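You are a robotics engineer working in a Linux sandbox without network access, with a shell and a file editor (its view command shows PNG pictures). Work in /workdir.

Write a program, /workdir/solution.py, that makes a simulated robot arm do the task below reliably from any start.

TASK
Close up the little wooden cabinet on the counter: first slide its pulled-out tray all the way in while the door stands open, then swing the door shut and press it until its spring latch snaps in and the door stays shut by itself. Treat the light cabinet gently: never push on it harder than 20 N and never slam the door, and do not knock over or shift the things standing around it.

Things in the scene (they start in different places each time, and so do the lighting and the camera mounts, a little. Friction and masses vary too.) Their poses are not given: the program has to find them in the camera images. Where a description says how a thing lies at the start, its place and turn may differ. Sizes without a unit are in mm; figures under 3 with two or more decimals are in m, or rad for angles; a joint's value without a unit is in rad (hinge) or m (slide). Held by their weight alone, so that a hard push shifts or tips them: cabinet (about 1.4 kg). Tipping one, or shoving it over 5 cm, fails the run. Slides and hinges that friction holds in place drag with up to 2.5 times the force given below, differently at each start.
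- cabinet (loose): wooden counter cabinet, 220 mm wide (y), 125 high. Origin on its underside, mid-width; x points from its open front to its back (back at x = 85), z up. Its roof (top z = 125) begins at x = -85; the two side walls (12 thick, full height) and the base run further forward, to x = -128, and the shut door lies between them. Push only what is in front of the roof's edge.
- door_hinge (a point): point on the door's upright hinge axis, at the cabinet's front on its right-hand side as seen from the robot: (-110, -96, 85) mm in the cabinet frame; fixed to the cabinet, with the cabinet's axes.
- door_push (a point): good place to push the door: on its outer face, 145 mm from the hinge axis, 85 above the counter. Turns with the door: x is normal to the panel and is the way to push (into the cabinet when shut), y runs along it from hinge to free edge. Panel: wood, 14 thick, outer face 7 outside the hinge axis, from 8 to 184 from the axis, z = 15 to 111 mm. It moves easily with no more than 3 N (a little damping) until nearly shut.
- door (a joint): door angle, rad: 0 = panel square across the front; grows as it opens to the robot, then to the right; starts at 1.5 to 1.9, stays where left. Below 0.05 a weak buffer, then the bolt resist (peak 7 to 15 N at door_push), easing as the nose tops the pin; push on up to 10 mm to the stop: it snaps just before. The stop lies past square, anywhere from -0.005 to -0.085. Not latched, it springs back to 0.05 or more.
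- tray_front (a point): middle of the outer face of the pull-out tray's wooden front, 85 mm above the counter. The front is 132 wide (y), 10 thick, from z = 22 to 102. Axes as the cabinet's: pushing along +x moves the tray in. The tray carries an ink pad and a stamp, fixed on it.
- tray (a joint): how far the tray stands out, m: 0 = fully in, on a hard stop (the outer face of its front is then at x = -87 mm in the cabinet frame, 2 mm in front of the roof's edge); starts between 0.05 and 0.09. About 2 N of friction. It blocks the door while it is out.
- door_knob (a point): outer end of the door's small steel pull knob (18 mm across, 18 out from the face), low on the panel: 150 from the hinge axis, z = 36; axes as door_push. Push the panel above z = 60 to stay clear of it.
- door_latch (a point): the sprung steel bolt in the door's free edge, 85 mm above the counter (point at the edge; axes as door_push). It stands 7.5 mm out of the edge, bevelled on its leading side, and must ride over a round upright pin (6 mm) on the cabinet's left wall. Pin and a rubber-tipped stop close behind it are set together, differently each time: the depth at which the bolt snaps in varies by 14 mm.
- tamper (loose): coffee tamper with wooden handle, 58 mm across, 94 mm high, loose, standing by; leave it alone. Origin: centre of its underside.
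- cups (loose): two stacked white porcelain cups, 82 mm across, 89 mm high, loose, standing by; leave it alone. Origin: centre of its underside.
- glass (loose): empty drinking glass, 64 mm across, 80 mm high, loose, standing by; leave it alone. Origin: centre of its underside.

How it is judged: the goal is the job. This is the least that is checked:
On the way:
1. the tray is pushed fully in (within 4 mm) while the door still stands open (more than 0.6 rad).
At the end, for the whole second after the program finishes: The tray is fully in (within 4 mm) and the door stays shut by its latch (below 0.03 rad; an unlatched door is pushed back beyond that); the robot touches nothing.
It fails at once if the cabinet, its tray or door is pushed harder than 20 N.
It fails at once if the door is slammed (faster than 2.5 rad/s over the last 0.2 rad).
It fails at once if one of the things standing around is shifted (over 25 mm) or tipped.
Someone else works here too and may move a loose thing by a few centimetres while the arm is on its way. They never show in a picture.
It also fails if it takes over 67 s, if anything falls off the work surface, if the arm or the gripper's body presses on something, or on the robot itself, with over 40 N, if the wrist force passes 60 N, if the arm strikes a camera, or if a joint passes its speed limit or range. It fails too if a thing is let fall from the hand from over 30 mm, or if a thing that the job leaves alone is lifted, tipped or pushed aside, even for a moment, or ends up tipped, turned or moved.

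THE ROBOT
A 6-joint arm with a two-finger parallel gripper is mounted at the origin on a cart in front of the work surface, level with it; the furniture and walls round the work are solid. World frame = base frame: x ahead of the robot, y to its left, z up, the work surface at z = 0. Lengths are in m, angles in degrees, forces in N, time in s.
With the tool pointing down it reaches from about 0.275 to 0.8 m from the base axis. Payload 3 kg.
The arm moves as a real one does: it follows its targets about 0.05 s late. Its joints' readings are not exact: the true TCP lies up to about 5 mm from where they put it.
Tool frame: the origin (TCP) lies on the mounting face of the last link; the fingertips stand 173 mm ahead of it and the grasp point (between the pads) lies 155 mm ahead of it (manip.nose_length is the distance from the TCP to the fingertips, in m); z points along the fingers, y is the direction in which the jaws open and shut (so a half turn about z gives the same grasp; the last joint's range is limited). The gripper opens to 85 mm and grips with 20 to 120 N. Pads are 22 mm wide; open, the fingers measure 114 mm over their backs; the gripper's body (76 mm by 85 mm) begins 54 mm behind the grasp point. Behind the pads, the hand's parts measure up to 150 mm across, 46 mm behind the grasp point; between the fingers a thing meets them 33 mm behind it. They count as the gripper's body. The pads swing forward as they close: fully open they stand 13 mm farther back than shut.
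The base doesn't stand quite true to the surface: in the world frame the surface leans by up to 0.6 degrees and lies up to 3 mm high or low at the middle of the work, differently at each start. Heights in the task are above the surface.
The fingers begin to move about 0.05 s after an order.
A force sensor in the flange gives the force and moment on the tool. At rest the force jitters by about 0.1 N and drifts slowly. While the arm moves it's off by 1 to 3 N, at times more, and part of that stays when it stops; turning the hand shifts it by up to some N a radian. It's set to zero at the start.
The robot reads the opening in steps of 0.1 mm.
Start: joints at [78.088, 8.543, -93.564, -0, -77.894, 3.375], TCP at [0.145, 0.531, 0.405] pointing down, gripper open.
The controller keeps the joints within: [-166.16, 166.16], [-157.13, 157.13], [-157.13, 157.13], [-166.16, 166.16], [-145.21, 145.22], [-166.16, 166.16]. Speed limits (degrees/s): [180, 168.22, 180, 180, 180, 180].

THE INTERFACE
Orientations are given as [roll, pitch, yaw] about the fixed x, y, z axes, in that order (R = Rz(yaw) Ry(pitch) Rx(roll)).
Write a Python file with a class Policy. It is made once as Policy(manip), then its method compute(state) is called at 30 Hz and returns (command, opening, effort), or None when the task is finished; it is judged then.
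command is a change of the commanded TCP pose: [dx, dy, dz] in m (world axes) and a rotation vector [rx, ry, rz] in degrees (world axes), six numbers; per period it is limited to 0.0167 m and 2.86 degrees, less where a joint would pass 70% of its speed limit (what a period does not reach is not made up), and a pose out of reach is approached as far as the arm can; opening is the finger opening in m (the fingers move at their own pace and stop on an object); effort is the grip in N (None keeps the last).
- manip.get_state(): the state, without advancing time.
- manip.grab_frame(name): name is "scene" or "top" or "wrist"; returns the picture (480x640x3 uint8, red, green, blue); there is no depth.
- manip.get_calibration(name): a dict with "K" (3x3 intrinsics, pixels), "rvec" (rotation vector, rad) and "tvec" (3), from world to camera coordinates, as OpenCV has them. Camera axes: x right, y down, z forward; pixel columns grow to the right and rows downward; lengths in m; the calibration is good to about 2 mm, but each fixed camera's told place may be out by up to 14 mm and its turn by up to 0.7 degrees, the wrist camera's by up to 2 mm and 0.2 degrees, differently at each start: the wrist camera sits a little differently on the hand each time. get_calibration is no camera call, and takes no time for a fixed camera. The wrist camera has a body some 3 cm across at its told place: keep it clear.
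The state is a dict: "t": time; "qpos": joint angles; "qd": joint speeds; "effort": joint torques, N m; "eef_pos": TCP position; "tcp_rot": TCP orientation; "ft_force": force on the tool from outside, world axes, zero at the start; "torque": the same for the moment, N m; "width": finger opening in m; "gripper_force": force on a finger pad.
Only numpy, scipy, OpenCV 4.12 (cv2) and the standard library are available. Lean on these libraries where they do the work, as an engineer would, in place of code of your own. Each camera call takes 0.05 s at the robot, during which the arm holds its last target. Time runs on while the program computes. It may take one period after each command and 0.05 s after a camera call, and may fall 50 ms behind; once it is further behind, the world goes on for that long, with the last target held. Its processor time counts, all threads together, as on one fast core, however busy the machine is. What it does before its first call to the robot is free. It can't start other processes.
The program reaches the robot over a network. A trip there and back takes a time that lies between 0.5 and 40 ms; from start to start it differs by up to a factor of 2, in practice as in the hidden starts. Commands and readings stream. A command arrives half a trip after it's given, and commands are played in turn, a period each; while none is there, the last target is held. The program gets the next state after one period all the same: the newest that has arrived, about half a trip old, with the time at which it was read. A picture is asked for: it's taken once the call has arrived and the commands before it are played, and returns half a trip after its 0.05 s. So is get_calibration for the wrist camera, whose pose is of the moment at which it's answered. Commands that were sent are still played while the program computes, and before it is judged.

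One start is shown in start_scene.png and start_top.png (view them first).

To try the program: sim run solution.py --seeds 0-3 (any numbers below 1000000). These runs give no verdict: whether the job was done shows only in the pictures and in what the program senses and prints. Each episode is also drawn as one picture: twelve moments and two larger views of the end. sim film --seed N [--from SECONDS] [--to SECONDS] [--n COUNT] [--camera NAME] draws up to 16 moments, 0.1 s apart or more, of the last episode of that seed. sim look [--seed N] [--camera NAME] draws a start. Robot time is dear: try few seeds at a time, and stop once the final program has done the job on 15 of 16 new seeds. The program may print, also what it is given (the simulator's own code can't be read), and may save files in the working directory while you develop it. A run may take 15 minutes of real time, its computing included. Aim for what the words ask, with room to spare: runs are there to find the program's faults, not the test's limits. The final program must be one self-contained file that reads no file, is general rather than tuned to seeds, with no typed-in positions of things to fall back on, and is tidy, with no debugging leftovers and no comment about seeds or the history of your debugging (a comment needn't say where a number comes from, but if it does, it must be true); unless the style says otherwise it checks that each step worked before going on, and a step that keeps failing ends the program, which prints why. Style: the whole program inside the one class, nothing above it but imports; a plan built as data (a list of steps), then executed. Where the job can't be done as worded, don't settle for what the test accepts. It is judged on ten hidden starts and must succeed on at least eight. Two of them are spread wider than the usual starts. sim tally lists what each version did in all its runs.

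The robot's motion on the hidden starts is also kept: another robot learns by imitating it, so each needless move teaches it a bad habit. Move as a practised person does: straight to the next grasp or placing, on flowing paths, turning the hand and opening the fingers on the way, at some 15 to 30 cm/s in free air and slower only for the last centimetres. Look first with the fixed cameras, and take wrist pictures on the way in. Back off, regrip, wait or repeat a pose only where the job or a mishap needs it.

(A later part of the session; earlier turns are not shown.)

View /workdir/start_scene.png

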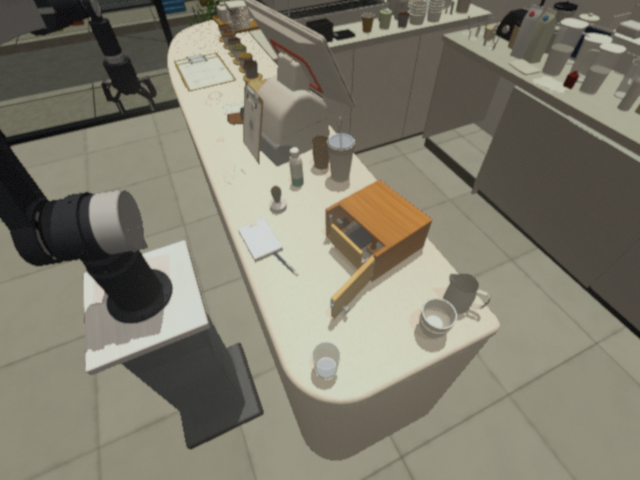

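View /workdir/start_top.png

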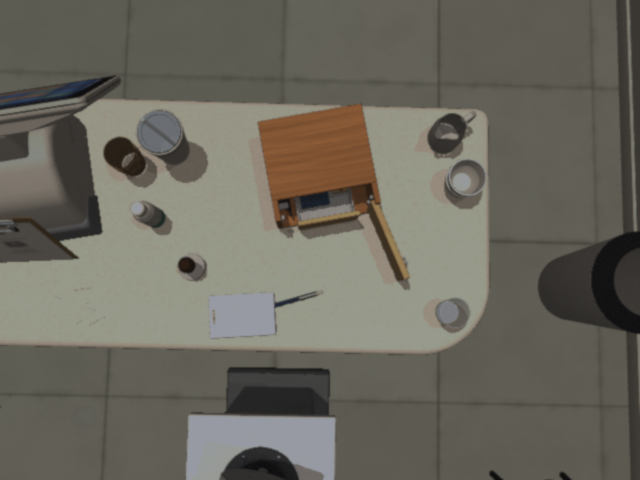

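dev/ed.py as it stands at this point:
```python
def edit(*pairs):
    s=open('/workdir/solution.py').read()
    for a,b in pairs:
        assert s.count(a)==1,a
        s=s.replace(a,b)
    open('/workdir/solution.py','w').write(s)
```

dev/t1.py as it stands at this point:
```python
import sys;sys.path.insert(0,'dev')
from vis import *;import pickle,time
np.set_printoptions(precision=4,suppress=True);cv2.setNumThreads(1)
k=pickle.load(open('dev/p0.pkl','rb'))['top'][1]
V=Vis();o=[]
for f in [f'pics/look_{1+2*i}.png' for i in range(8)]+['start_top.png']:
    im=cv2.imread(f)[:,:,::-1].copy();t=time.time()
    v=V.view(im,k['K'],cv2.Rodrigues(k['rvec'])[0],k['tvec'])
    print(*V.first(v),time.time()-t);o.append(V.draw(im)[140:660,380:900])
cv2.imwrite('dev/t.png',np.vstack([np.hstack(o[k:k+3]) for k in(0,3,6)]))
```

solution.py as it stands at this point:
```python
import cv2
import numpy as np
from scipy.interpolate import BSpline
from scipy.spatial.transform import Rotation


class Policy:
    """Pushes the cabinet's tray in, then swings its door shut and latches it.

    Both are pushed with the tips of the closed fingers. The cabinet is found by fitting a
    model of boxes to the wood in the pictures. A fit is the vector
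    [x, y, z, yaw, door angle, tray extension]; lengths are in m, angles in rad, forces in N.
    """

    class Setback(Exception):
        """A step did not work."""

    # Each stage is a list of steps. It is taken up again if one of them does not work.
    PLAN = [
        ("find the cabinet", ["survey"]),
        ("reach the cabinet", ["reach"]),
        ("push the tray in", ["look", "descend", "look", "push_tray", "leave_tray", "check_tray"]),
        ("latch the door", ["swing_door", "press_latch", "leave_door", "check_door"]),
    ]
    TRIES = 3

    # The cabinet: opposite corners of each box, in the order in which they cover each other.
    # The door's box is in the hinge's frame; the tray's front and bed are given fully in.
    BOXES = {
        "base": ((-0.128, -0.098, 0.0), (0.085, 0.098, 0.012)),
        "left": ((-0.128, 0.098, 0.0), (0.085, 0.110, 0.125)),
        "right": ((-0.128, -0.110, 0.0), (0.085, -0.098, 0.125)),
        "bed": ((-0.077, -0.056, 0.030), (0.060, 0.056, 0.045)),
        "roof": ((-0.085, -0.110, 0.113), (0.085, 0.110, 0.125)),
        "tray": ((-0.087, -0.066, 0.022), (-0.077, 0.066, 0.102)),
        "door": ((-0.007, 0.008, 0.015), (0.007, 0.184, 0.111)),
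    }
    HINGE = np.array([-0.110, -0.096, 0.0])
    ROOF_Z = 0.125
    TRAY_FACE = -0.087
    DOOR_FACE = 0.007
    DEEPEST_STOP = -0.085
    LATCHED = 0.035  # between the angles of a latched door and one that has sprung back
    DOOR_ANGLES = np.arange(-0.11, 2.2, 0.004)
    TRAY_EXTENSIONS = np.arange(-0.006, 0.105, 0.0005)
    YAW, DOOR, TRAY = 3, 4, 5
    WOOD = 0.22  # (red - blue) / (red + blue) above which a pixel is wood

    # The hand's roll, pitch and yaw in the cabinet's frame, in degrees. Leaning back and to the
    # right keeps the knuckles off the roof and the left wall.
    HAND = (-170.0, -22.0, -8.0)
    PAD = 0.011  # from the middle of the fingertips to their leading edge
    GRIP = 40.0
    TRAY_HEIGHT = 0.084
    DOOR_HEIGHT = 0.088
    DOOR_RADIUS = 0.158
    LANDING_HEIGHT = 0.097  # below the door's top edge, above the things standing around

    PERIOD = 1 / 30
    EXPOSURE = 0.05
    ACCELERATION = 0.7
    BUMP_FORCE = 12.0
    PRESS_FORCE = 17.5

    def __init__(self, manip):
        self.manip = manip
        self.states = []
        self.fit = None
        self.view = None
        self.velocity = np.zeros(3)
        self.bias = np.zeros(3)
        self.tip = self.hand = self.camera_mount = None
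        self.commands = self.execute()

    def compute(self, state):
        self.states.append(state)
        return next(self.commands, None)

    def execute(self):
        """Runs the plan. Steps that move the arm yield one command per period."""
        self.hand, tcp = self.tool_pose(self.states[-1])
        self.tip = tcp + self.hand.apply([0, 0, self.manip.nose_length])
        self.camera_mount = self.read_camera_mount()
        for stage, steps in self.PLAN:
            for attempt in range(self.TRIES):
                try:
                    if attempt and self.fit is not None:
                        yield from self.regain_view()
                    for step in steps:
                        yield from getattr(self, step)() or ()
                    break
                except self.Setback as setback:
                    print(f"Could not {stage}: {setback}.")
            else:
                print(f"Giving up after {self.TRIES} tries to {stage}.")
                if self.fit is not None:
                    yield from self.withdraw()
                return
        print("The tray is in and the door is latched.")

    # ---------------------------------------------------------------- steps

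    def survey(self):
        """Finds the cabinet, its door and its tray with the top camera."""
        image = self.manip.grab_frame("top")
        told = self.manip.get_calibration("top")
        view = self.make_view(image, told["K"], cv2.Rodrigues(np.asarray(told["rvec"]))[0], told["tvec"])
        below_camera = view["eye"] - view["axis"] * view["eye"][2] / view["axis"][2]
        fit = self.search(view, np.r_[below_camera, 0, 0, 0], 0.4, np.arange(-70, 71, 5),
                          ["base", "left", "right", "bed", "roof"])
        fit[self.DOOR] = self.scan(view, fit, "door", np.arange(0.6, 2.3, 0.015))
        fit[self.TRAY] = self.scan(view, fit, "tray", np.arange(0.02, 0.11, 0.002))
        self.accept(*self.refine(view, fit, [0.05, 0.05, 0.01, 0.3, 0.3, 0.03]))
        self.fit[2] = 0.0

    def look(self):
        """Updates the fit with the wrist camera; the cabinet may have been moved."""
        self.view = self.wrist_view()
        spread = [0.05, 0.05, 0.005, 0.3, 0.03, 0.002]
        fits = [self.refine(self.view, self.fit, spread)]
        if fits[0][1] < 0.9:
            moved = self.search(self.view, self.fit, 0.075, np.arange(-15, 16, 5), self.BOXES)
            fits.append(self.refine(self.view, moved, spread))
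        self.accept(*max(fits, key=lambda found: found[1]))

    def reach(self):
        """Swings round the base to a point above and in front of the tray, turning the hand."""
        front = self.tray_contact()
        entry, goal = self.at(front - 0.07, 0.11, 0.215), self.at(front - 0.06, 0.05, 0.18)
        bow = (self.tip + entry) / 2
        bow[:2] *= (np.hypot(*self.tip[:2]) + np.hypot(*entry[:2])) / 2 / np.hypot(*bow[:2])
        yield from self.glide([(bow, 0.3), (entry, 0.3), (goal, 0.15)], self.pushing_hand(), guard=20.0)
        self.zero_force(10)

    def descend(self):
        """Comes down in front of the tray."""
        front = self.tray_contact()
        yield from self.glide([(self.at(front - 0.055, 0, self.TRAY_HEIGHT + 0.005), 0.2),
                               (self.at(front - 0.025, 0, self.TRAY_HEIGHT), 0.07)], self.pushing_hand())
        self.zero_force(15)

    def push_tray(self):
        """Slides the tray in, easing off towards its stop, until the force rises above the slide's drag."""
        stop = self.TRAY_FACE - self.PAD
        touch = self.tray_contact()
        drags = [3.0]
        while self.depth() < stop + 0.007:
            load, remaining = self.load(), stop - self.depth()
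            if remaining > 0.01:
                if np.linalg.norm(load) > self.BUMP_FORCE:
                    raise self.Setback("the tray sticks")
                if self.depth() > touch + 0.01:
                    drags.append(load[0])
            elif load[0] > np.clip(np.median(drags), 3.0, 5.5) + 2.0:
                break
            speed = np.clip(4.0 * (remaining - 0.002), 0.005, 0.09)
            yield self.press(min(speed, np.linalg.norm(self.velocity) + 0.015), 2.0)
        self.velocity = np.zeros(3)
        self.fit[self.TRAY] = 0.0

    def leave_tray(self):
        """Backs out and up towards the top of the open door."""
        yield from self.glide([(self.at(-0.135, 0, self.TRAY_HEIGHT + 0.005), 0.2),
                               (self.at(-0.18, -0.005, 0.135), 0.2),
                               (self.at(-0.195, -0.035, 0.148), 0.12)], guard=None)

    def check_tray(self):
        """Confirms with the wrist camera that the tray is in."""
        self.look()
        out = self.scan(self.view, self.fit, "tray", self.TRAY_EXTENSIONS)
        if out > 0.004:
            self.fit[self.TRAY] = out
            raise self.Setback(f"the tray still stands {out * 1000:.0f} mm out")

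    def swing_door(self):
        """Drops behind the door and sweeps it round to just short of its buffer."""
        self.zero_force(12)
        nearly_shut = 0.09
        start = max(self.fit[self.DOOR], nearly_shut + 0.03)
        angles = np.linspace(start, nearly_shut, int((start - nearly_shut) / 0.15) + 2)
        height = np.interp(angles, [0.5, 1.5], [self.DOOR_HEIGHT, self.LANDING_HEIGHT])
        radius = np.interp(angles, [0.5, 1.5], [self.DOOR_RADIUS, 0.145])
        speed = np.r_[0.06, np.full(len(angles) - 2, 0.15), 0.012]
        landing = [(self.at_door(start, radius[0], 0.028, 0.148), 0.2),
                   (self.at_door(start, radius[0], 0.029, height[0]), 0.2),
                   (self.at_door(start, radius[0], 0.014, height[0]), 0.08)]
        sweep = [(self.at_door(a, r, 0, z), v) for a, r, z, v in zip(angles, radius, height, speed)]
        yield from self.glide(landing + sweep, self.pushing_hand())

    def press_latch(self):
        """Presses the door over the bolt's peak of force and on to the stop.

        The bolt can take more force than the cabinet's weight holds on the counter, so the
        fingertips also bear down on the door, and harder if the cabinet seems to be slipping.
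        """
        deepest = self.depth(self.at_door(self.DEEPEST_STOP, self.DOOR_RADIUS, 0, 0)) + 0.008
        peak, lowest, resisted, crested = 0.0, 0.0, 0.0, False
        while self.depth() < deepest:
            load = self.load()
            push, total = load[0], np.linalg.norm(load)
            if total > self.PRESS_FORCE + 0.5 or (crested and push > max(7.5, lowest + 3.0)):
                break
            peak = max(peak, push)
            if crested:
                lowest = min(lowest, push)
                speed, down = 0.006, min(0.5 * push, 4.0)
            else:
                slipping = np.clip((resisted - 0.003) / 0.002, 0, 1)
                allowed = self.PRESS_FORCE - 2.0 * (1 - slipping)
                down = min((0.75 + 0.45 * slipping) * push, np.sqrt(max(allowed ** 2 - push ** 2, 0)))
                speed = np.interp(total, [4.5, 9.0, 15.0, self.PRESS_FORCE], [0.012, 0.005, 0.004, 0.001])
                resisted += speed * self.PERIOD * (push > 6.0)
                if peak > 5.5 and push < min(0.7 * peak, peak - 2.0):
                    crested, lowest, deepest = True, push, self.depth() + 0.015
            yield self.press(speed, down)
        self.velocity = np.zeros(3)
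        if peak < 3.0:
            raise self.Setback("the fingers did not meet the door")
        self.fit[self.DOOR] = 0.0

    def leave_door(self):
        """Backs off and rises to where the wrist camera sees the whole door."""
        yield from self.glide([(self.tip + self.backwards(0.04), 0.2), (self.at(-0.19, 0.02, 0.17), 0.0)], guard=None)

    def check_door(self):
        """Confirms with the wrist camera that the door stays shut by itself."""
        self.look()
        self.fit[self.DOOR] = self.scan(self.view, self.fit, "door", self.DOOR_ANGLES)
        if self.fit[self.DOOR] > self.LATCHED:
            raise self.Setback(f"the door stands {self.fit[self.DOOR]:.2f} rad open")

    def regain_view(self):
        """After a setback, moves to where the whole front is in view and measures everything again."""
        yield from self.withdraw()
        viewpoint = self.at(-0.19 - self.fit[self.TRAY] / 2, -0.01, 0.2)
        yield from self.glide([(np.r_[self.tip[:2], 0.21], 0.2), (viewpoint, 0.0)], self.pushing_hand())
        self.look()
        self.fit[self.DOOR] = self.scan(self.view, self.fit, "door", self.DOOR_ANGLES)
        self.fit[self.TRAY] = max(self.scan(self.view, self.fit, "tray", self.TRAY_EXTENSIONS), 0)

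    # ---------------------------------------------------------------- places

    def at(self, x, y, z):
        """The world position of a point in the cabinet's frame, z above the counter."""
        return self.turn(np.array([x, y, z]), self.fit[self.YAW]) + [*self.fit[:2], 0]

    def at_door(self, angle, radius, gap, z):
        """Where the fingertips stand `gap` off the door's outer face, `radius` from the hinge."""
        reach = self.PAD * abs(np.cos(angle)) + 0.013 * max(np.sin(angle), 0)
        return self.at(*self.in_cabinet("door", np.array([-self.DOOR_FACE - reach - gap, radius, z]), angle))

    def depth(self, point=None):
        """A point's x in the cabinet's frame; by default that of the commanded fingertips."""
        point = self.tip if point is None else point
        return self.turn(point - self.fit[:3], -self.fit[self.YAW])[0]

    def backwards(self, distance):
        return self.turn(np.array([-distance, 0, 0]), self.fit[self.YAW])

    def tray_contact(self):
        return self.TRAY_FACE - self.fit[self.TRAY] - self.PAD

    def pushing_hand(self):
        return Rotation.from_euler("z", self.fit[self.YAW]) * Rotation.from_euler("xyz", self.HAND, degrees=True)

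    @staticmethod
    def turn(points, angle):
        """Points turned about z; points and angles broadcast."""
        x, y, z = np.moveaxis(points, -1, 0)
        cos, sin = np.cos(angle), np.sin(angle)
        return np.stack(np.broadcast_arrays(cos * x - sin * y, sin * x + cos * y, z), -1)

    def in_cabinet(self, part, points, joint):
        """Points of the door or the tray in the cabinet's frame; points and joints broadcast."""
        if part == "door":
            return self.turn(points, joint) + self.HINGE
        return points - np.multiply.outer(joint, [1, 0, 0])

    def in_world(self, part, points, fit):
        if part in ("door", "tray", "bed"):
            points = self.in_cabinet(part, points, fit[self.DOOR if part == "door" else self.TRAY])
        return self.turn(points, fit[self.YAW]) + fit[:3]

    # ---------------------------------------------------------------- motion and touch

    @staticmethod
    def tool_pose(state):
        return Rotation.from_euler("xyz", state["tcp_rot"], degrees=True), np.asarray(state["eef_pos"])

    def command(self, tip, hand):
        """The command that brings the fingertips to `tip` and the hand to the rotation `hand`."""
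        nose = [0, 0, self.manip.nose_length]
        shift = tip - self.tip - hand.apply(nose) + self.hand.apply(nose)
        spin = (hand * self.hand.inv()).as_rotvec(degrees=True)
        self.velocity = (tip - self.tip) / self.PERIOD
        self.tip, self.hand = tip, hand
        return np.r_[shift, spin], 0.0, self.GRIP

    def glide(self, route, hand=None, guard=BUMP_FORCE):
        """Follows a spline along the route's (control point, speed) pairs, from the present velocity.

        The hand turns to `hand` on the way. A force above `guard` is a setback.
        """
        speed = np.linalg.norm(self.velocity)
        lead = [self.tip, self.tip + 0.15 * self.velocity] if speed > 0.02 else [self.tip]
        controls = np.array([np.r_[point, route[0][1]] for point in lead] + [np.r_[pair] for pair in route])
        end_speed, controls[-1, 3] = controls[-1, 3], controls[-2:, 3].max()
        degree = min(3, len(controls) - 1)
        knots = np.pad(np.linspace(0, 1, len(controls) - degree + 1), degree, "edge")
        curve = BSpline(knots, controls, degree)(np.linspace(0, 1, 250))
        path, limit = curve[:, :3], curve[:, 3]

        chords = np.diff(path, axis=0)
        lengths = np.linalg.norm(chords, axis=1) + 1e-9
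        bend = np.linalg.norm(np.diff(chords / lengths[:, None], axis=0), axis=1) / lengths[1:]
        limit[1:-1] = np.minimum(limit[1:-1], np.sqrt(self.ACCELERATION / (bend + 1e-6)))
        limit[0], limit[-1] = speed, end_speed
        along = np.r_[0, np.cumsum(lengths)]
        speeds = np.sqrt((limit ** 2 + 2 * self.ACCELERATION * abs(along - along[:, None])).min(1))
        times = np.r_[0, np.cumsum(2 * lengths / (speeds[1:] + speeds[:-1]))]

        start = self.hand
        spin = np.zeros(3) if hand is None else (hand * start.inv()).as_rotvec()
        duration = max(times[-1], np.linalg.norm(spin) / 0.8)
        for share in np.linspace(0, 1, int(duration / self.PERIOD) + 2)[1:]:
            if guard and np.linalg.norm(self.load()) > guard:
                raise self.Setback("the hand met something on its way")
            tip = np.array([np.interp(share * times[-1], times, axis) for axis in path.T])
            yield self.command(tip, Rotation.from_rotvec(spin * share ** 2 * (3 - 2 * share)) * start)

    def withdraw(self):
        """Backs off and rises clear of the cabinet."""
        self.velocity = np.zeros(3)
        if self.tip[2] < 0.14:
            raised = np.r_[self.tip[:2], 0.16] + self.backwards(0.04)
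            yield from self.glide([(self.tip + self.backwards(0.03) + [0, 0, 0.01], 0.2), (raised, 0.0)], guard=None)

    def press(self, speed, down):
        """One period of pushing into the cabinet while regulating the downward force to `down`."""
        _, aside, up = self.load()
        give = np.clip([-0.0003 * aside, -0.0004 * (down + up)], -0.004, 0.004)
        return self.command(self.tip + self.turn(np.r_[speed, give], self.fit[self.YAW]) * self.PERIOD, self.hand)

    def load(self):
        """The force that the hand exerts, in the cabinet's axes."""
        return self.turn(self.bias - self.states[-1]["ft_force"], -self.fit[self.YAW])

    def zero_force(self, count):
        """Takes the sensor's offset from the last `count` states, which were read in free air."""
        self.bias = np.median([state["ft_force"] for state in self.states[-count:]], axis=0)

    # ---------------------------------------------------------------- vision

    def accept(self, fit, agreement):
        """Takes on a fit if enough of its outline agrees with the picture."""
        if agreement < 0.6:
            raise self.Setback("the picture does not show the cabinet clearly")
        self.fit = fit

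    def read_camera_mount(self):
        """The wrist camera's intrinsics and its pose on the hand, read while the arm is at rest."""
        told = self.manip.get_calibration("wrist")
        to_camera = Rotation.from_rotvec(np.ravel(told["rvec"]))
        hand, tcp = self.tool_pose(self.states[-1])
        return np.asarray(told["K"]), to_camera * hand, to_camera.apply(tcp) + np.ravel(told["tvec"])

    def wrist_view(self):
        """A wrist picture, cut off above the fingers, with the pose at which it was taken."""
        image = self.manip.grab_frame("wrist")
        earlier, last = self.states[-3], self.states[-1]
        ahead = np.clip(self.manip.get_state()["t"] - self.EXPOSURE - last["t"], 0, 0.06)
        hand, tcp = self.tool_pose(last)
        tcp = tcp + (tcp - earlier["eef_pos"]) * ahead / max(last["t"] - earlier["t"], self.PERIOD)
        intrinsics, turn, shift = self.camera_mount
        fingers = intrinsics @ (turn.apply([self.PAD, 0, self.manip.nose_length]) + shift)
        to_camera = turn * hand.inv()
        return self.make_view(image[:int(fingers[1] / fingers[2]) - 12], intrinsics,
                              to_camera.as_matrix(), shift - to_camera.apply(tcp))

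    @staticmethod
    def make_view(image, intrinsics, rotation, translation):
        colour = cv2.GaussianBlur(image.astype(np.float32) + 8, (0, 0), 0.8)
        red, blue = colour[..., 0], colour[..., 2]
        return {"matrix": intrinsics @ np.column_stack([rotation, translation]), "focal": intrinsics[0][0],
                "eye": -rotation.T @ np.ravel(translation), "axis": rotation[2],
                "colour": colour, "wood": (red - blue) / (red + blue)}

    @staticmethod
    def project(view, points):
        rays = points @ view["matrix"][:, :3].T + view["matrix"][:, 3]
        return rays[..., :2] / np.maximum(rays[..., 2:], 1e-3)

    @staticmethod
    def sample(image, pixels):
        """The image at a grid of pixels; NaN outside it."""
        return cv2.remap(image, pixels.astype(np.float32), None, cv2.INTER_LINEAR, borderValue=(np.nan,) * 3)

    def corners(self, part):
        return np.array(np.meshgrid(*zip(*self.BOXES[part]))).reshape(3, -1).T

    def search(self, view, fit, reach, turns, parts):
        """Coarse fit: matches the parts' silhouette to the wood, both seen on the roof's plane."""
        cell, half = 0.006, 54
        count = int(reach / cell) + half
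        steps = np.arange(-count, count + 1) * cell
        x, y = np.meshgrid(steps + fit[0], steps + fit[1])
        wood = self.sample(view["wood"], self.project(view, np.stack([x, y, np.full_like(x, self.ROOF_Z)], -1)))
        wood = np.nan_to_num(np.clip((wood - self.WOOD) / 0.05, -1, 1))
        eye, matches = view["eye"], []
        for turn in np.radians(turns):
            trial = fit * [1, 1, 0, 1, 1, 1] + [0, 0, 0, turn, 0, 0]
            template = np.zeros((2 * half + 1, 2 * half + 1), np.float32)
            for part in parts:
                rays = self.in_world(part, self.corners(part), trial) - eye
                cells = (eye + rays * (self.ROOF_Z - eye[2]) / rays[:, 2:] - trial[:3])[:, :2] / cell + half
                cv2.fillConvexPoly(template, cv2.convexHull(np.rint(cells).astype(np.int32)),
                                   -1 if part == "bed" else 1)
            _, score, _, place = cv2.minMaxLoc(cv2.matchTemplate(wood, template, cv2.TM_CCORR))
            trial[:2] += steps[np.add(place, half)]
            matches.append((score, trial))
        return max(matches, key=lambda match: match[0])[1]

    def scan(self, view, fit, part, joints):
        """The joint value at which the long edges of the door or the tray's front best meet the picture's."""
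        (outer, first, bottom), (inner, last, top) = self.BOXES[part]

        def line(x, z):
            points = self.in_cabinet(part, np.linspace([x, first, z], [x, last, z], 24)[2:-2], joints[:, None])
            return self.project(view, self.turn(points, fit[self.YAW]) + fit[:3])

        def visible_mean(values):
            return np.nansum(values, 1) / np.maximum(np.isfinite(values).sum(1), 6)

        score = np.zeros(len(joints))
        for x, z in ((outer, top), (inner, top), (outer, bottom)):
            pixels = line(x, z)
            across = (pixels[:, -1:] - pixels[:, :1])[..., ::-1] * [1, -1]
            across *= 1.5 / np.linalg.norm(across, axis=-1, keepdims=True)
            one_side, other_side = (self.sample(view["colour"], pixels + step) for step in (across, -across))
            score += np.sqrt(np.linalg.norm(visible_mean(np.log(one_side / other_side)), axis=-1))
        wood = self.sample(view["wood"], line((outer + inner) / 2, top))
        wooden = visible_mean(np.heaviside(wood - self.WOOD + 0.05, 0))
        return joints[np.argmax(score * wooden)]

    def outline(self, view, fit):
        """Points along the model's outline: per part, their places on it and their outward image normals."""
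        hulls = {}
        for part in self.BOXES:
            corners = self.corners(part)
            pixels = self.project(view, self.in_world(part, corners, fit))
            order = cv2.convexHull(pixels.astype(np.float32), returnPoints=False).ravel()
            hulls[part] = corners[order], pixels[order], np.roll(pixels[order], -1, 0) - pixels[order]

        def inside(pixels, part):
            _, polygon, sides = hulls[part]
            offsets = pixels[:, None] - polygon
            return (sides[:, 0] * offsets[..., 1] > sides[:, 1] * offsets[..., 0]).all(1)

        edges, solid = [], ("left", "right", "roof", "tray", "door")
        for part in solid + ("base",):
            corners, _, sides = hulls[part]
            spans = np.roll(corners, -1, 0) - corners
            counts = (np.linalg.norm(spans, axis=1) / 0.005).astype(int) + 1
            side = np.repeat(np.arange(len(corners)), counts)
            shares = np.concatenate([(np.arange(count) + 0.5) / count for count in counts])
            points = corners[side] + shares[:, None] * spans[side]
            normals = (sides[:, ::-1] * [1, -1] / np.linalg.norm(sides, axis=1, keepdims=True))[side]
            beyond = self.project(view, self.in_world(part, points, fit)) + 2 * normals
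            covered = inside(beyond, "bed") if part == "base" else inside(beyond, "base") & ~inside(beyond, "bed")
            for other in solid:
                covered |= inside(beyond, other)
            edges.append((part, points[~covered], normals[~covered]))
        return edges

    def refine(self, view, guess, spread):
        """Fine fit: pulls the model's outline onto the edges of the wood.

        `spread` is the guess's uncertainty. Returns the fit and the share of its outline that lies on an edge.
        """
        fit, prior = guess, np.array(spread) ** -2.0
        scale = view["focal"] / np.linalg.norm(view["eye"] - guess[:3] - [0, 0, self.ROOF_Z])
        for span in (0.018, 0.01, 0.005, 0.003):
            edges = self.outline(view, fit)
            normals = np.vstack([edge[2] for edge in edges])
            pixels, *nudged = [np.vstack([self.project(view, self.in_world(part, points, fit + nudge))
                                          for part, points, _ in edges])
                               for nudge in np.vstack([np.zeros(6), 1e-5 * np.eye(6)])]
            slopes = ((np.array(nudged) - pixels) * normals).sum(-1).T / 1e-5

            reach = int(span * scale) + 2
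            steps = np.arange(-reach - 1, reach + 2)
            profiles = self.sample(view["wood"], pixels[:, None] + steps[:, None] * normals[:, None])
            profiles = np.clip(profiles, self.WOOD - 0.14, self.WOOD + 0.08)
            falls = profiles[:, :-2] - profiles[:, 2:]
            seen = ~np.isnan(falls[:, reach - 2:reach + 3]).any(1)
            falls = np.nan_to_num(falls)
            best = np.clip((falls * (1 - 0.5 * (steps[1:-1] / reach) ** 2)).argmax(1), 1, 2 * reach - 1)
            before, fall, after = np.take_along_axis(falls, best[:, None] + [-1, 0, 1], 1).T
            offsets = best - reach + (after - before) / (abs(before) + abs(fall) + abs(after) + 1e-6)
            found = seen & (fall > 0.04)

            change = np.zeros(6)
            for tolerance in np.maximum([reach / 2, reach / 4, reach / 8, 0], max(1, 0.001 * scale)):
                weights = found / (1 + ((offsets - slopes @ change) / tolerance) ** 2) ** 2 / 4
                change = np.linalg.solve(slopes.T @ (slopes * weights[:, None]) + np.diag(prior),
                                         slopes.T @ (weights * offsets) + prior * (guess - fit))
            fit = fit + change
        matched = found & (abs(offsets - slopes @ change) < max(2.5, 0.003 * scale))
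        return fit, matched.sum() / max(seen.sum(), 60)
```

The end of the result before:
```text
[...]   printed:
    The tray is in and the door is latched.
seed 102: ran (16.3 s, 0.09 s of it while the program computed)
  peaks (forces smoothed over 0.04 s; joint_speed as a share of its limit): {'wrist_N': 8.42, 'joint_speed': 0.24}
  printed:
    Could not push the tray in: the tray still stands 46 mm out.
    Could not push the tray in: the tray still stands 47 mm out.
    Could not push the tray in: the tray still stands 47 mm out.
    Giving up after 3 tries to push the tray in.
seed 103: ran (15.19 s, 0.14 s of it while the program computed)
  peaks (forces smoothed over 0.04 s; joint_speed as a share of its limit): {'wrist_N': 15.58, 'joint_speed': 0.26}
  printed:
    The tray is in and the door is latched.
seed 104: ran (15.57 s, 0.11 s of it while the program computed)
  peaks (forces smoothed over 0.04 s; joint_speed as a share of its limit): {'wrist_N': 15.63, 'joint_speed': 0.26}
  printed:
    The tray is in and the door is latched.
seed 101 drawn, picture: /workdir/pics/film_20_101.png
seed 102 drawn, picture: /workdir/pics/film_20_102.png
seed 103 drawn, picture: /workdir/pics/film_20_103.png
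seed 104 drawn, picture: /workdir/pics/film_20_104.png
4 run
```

```bash
cd /workdir; python3 dev/mk.py; sim run dev/logged.py --seeds 102; f=$(ls -t dev/log_*.pkl | head -1); python3 -c "
import pickle,cv2,numpy as np
L,P,q=pickle.load(open('$f','rb'))
cv2.imwrite('dev/t2.png',cv2.resize(np.vstack([P[3][1],P[4][1]])[:,:,::-1],None,fx=2,fy=2))"
```

View /workdir/dev/t2.png

```text
seed 102: ran (16.29 s, 0.05 s of it while the program computed)
  peaks (forces smoothed over 0.04 s; joint_speed as a share of its limit): {'wrist_N': 9.0, 'joint_speed': 0.24}
  printed:
     0.00 survey [ 0.716  -0.0406 -0.0076 -0.0581  1.7827  0.0684] 484 490
     2.47 reach [ 0.7011 -0.0498 -0.011  -0.0588  1.7874  0.0703] 211 213
     3.26 descend [ 0.7026 -0.0476 -0.0102 -0.0532  1.79    0.0713] 144 147
     5.68 check_tray [ 0.7002 -0.0488 -0.0092 -0.0668  1.7823  0.    ] 173 173
       scan tray 0.0455
    Could not push the tray in: the tray still stands 46 mm out.
     6.47 check_tray [ 0.7008 -0.0487 -0.0103 -0.0653  1.7765  0.0458] 250 269
       scan door 1.786
       scan tray 0.049
     6.47 check_tray [ 0.7    -0.047  -0.0103 -0.0661  1.7742  0.0462] 247 266
     7.46 descend [ 0.6993 -0.0526 -0.0058 -0.0649  1.7251  0.0448] 150 166
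    10.28 check_tray [ 0.7003 -0.0488 -0.0091 -0.0655  1.772   0.    ] 175 175
       scan tray 0.046
    Could not push the tray in: the tray still stands 46 mm out.
    11.07 check_tray [ 0.7009 -0.0487 -0.0102 -0.065   1.7753  0.0459] 250 269
       scan door 1.786
       scan tray 0.049
    11.07 check_tray [ 0.7005 -0.0469 -0.0099 -0.0664  1.7736  0.0462] 247 266
    12.06 descend [ 0.6993 -0.0526 -0.0057 -0.0649  1.724   0.0448] 151 167
    14.88 check_tray [ 0.7003 -0.0488 -0.0091 -0.0655  1.772   0.    ] 175 175
       scan tray 0.0465
    Could not push the tray in: the tray still stands 47 mm out.
    Giving up after 3 tries to push the tray in.
    /workdir/dev/log_406.pkl
    tray 10.2; leave_tray 9.2; swing_door 0; latch 0; back 0; 
seed 102 drawn, picture: /workdir/pics/film_21_102.png
1 run
```

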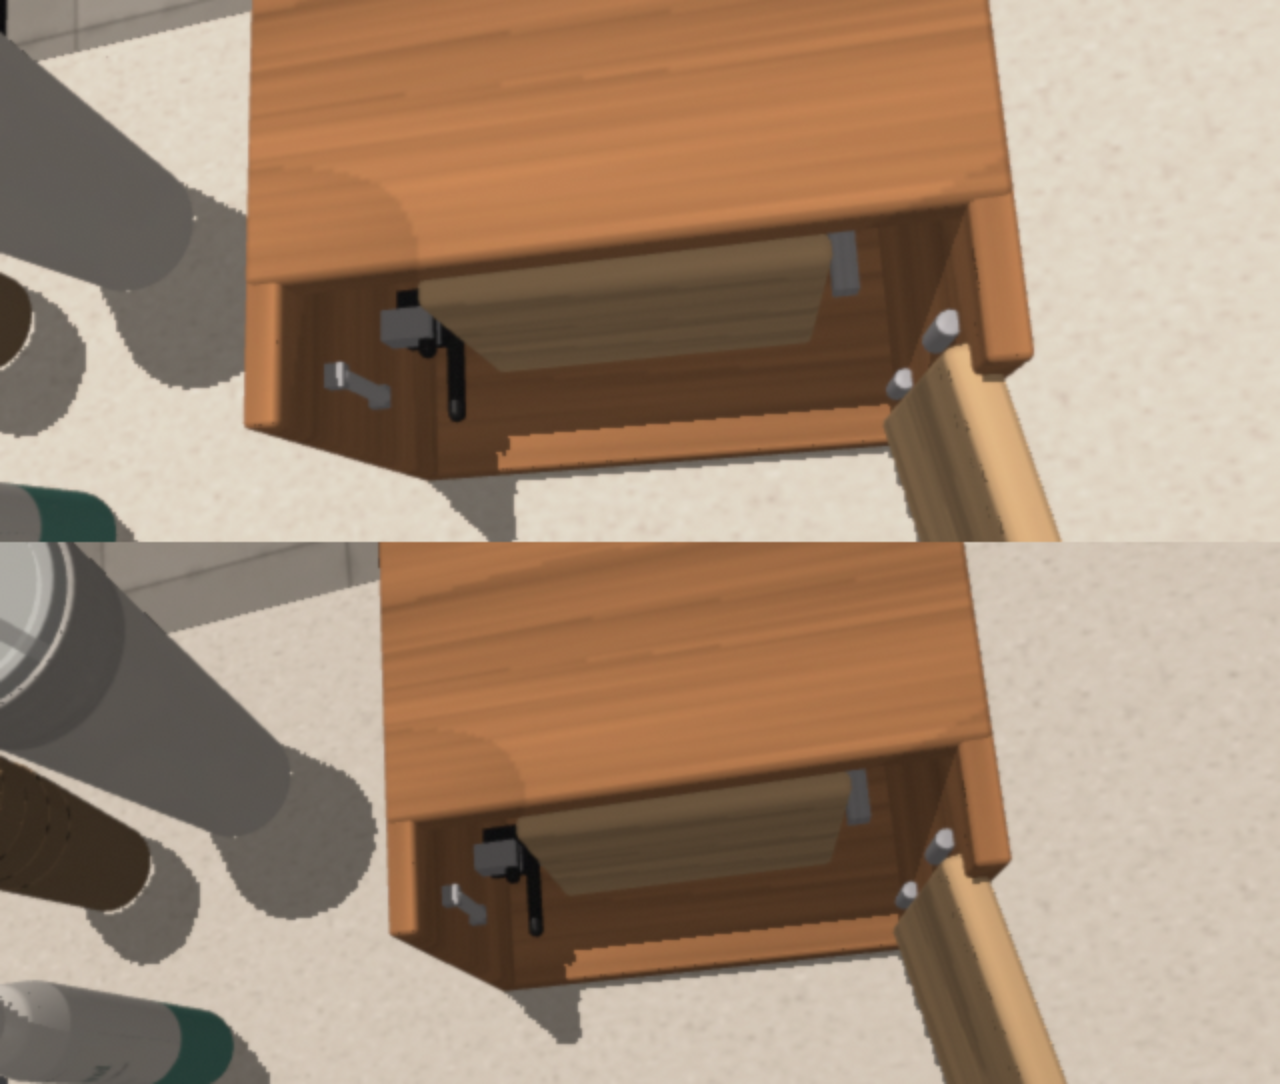

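```bash
cd /workdir/dev; python3 - <<'E'
from ed import edit
s=open('../solution.py').read()
def between(a,b): return s[s.index(a):s.index(b)]
edit((between('    def scan','    def outline'),'''    def pale_wood(self, view):
        """How much each pixel looks like the door or the tray's front, which are yellower than the rest."""
        hue = np.log((view["colour"][..., 1] - 6) / (view["colour"][..., 0] - 6))
        carcass = np.percentile(hue[view["wood"] > self.WOOD], 30)
        return np.clip((view["wood"] - self.WOOD + 0.07) / 0.06, 0, 1) * np.clip((hue - carcass - 0.06) / 0.08, 0, 1)

    def scan(self, view, fit, part, joints):
        """The joint value at which the door or the tray's front best covers the pale wood in the picture."""
        (outer, first, bottom), (inner, last, top) = self.BOXES[part]
        lines = np.array([np.linspace([x, first, z], [x, last, z], 24)[2:-2]
                          for z in (bottom, top) for x in (outer, inner)])
        points = self.in_cabinet(part, lines[:, None], joints[:, None])
        pixels = self.project(view, self.turn(points, fit[self.YAW]) + fit[:3])
        across = (pixels[2, :, -1:] - pixels[2, :, :1])[..., ::-1] * [1, -1]
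        across *= 1.5 / np.linalg.norm(across, axis=-1, keepdims=True)
        pale = self.pale_wood(view)

        def visible_mean(values):
            return np.nansum(values, 1) / np.maximum(np.isfinite(values).sum(1), 6)

        # Of the four long edges, two bound the part in the picture. A top edge counts less,
        # since the roof or another panel may adjoin it.
        order = (pixels[:, :, len(lines[0]) // 2] * across[:, 0]).sum(-1).argsort(0)
        score, borders = 0, []
        for line, outward in ((order[0], -across), (order[-1], across)):
            border = pixels[line, np.arange(len(joints))]
            contrast = self.sample(pale, border - outward) - self.sample(pale, border + outward)
            score += visible_mean(contrast) * np.where(line < 2, 1.0, 0.5)
            borders.append(border)
        for between in np.linspace(*borders, 6)[1:-1]:
            score += 0.5 * visible_mean(self.sample(pale, between))
        return joints[np.argmax(score)]

'''),
('''        self.look()
        out = self.scan(self.view, self.fit, "tray", self.TRAY_EXTENSIONS)
''','''        self.look()
        possible = max(self.TRAY_FACE - self.PAD - self.depth(self.pushed_to), 0) + 0.012
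        out = self.scan(self.view, self.fit, "tray", self.TRAY_EXTENSIONS[self.TRAY_EXTENSIONS < possible])
'''),
('"""Confirms with the wrist camera that the tray is in."""','"""Confirms with the wrist camera that the tray is in; it cannot be far out from where it was pushed."""'),
('''        self.velocity = np.zeros(3)
        self.fit[self.TRAY] = 0.0
''','''        self.velocity = np.zeros(3)
        self.pushed_to = self.tip
        self.fit[self.TRAY] = 0.0
'''),
("self.tip = self.hand = self.camera_mount = None","self.tip = self.hand = self.camera_mount = self.pushed_to = None"),
('''        self.fit[self.TRAY] = max(self.scan(self.view, self.fit, "tray", self.TRAY_EXTENSIONS), 0)''','''        if self.fit[self.DOOR] > 0.6:
            self.fit[self.TRAY] = max(self.scan(self.view, self.fit, "tray", self.TRAY_EXTENSIONS), 0)'''),
)
E
cd ..; cat > dev/t7.py <<'E'
import sys,glob;sys.path[:0]=['.','dev']
from solution import *;import pickle,time
np.set_printoptions(precision=4,suppress=True,linewidth=200);cv2.setNumThreads(1)
class M:
    def grab_frame(s,c): return s.im
    def get_calibration(s,c): return s.k
m=M();V=Policy(m);ims=[]
for f in sorted(glob.glob('dev/log_*.pkl')):
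    L,P,q=pickle.load(open(f,'rb'))
    if isinstance(P[0][1],str): continue
    m.im=P[0][1];K,R,t=P[0][2];m.k=dict(K=K,rvec=cv2.Rodrigues(R)[0],tvec=t);V.survey();print(f,'top diff',V.fit-P[0][4])
    for p in P[1:]:
        if p[0]=='descend':continue
        V.wrist_view=lambda:V.make_view(p[1],*p[2]);V.fit=p[4].copy();V.look();t=time.time()
        d=V.scan(V.view,V.fit,'door',V.DOOR_ANGLES);t=time.time()-t
        print('   %-11s door %.3f (fit %.3f) tray %.4f (fit %.4f) %.3fs'%(p[0],d,V.fit[4],V.scan(V.view,V.fit,'tray',V.TRAY_EXTENSIONS),V.fit[5],t))
    for p in(P[3],P[-1]): ims.append(cv2.resize((V.pale_wood(V.make_view(p[1],*p[2]))*255).astype(np.uint8),(448,190)))
ims+=[ims[0]*0]*(-len(ims)%4)
cv2.imwrite('dev/t2.png',np.vstack([np.hstack(ims[k:k+4]) for k in range(0,len(ims),4)]))
m.k=pickle.load(open('dev/p0.pkl','rb'))['top'][1]
for f in [f'pics/look_{1+2*i}.png' for i in range(8)]+['start_top.png']:
    m.im=cv2.imread(f)[:,:,::-1].copy();V.survey();print(V.fit)
E
OMP_NUM_THREADS=1 python3 dev/t7.py
```

View /workdir/dev/t2.png

```text
dev/log_1108.pkl top diff [-0.     -0.      0.0157 -0.0001  0.     -0.0001]
   reach       door 1.622 (fit 1.616) tray 0.0880 (fit 0.0874) 0.019s
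   check_tray  door 1.630 (fit 1.628) tray 0.0005 (fit 0.0000) 0.018s
   check_door  door 0.010 (fit 0.000) tray 0.0320 (fit 0.0000) 0.018s
dev/log_1183.pkl top diff [-0.     -0.0001  0.0175  0.002   0.0838 -0.006 ]
   reach       door 1.886 (fit 1.890) tray 0.0785 (fit 0.0780) 0.018s
   check_tray  door 1.906 (fit 1.898) tray 0.0000 (fit 0.0000) 0.017s
   check_door  door -0.050 (fit 0.000) tray 0.0015 (fit 0.0000) 0.022s
dev/log_1433.pkl top diff [ 0.0001  0.      0.0149 -0.0009  0.0022 -0.0002]
   reach       door 1.554 (fit 1.535) tray 0.0690 (fit 0.0692) 0.017s
   check_tray  door 1.570 (fit 1.539) tray -0.0005 (fit 0.0000) 0.025s
   check_door  door -0.030 (fit 0.000) tray 0.0285 (fit 0.0000) 0.019s
dev/log_1645.pkl top diff [ 0.     -0.      0.0152  0.0001 -0.0001  0.    ]
   reach       door 1.730 (fit 1.732) tray 0.0560 (fit 0.0562) 0.017s
   check_tray  door 1.718 (fit 1.718) tray 0.0000 (fit 0.0000) 0.018s
   check_door  door -0.046 (fit 0.000) tray 0.0010 (fit 0.0000) 0.020s
dev/log_211.pkl top diff [ 0.      0.      0.0154  0.0001 -0.      0.0002]
   reach       door 1.638 (fit 1.631) tray 0.0680 (fit 0.0678) 0.026s
   check_tray  door 1.634 (fit 1.633) tray 0.0090 (fit 0.0000) 0.020s
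   check_tray  door 1.638 (fit 1.631) tray 0.0095 (fit 0.0093) 0.020s
   check_tray  door 1.634 (fit 1.633) tray 0.0005 (fit 0.0000) 0.025s
   swing_door  door 1.298 (fit 1.634) tray 0.0010 (fit 0.0000) 0.017s
   check_door  door 0.082 (fit 0.000) tray 0.0450 (fit 0.0000) 0.024s
   check_door  door 0.082 (fit 0.058) tray 0.0395 (fit 0.0000) 0.020s
   check_door  door 0.002 (fit 0.000) tray 0.0010 (fit 0.0000) 0.020s
dev/log_406.pkl top diff [-0.      0.      0.0076 -0.0001  0.0003 -0.0007]
   reach       door 1.790 (fit 1.787) tray 0.0710 (fit 0.0708) 0.021s
   check_tray  door 1.786 (fit 1.781) tray 0.0005 (fit 0.0000) 0.018s
   check_tray  door 1.782 (fit 1.776) tray 0.0005 (fit 0.0459) 0.022s
   check_tray  door 1.778 (fit 1.773) tray 0.0010 (fit 0.0460) 0.017s
   check_tray  door 1.786 (fit 1.779) tray 0.0005 (fit 0.0000) 0.021s
   check_tray  door 1.782 (fit 1.776) tray 0.0005 (fit 0.0459) 0.021s
   check_tray  door 1.778 (fit 1.773) tray 0.0010 (fit 0.0460) 0.020s
   check_tray  door 1.786 (fit 1.779) tray 0.0005 (fit 0.0000) 0.016s
dev/log_551.pkl top diff [ 0.      0.      0.0074  0.      0.0001 -0.    ]
   reach       door 1.854 (fit 1.867) tray 0.0675 (fit 0.0671) 0.017s
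   check_tray  door 1.894 (fit 1.861) tray 0.0000 (fit 0.0000) 0.014s
   check_door  door -0.026 (fit 0.000) tray 0.0290 (fit 0.0000) 0.016s
dev/log_694.pkl top diff [0.     0.     0.0178 0.     0.0001 0.    ]
   reach       door 1.810 (fit 1.803) tray 0.0905 (fit 0.0903) 0.021s
   check_tray  door 1.790 (fit 1.794) tray -0.0005 (fit 0.0000) 0.020s
   check_door  door -0.046 (fit 0.000) tray 0.0285 (fit 0.0000) 0.018s
dev/log_811.pkl top diff [ 0.0002 -0.      0.0216 -0.0002  0.0001  0.0001]
   reach       door 1.554 (fit 1.528) tray 0.0665 (fit 0.0663) 0.018s
   check_tray  door 1.538 (fit 1.535) tray 0.0005 (fit 0.0000) 0.016s
   check_door  door -0.026 (fit 0.000) tray 0.0290 (fit 0.0000) 0.019s
dev/log_909.pkl top diff [ 0.0002 -0.0001  0.0014 -0.0008  0.0008  0.0001]
   reach       door 1.742 (fit 1.731) tray 0.0820 (fit 0.0825) 0.018s
   check_tray  door 1.786 (fit 1.747) tray -0.0005 (fit 0.0000) 0.017s
   check_door  door -0.010 (fit 0.000) tray 0.0295 (fit 0.0000) 0.018s
[ 0.702  -0.1917  0.     -0.1904  1.829   0.0864]
[ 0.7449 -0.0106  0.      0.4983  1.6247  0.0648]
[ 0.7147 -0.0747  0.     -0.0643  1.7442  0.077 ]
[ 0.6649 -0.1226  0.      0.2693  1.544   0.0658]
[0.7255 0.0044 0.     0.2039 1.7461 0.0643]
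[ 0.739  -0.0602  0.     -0.0765  1.5214  0.0638]
[ 0.7057 -0.0981  0.      0.1436  1.9698  0.072 ]
[ 0.719  -0.0729  0.     -0.0503  1.6324  0.0832]
[ 0.7177 -0.0904  0.      0.1803  1.7811  0.0555]
```

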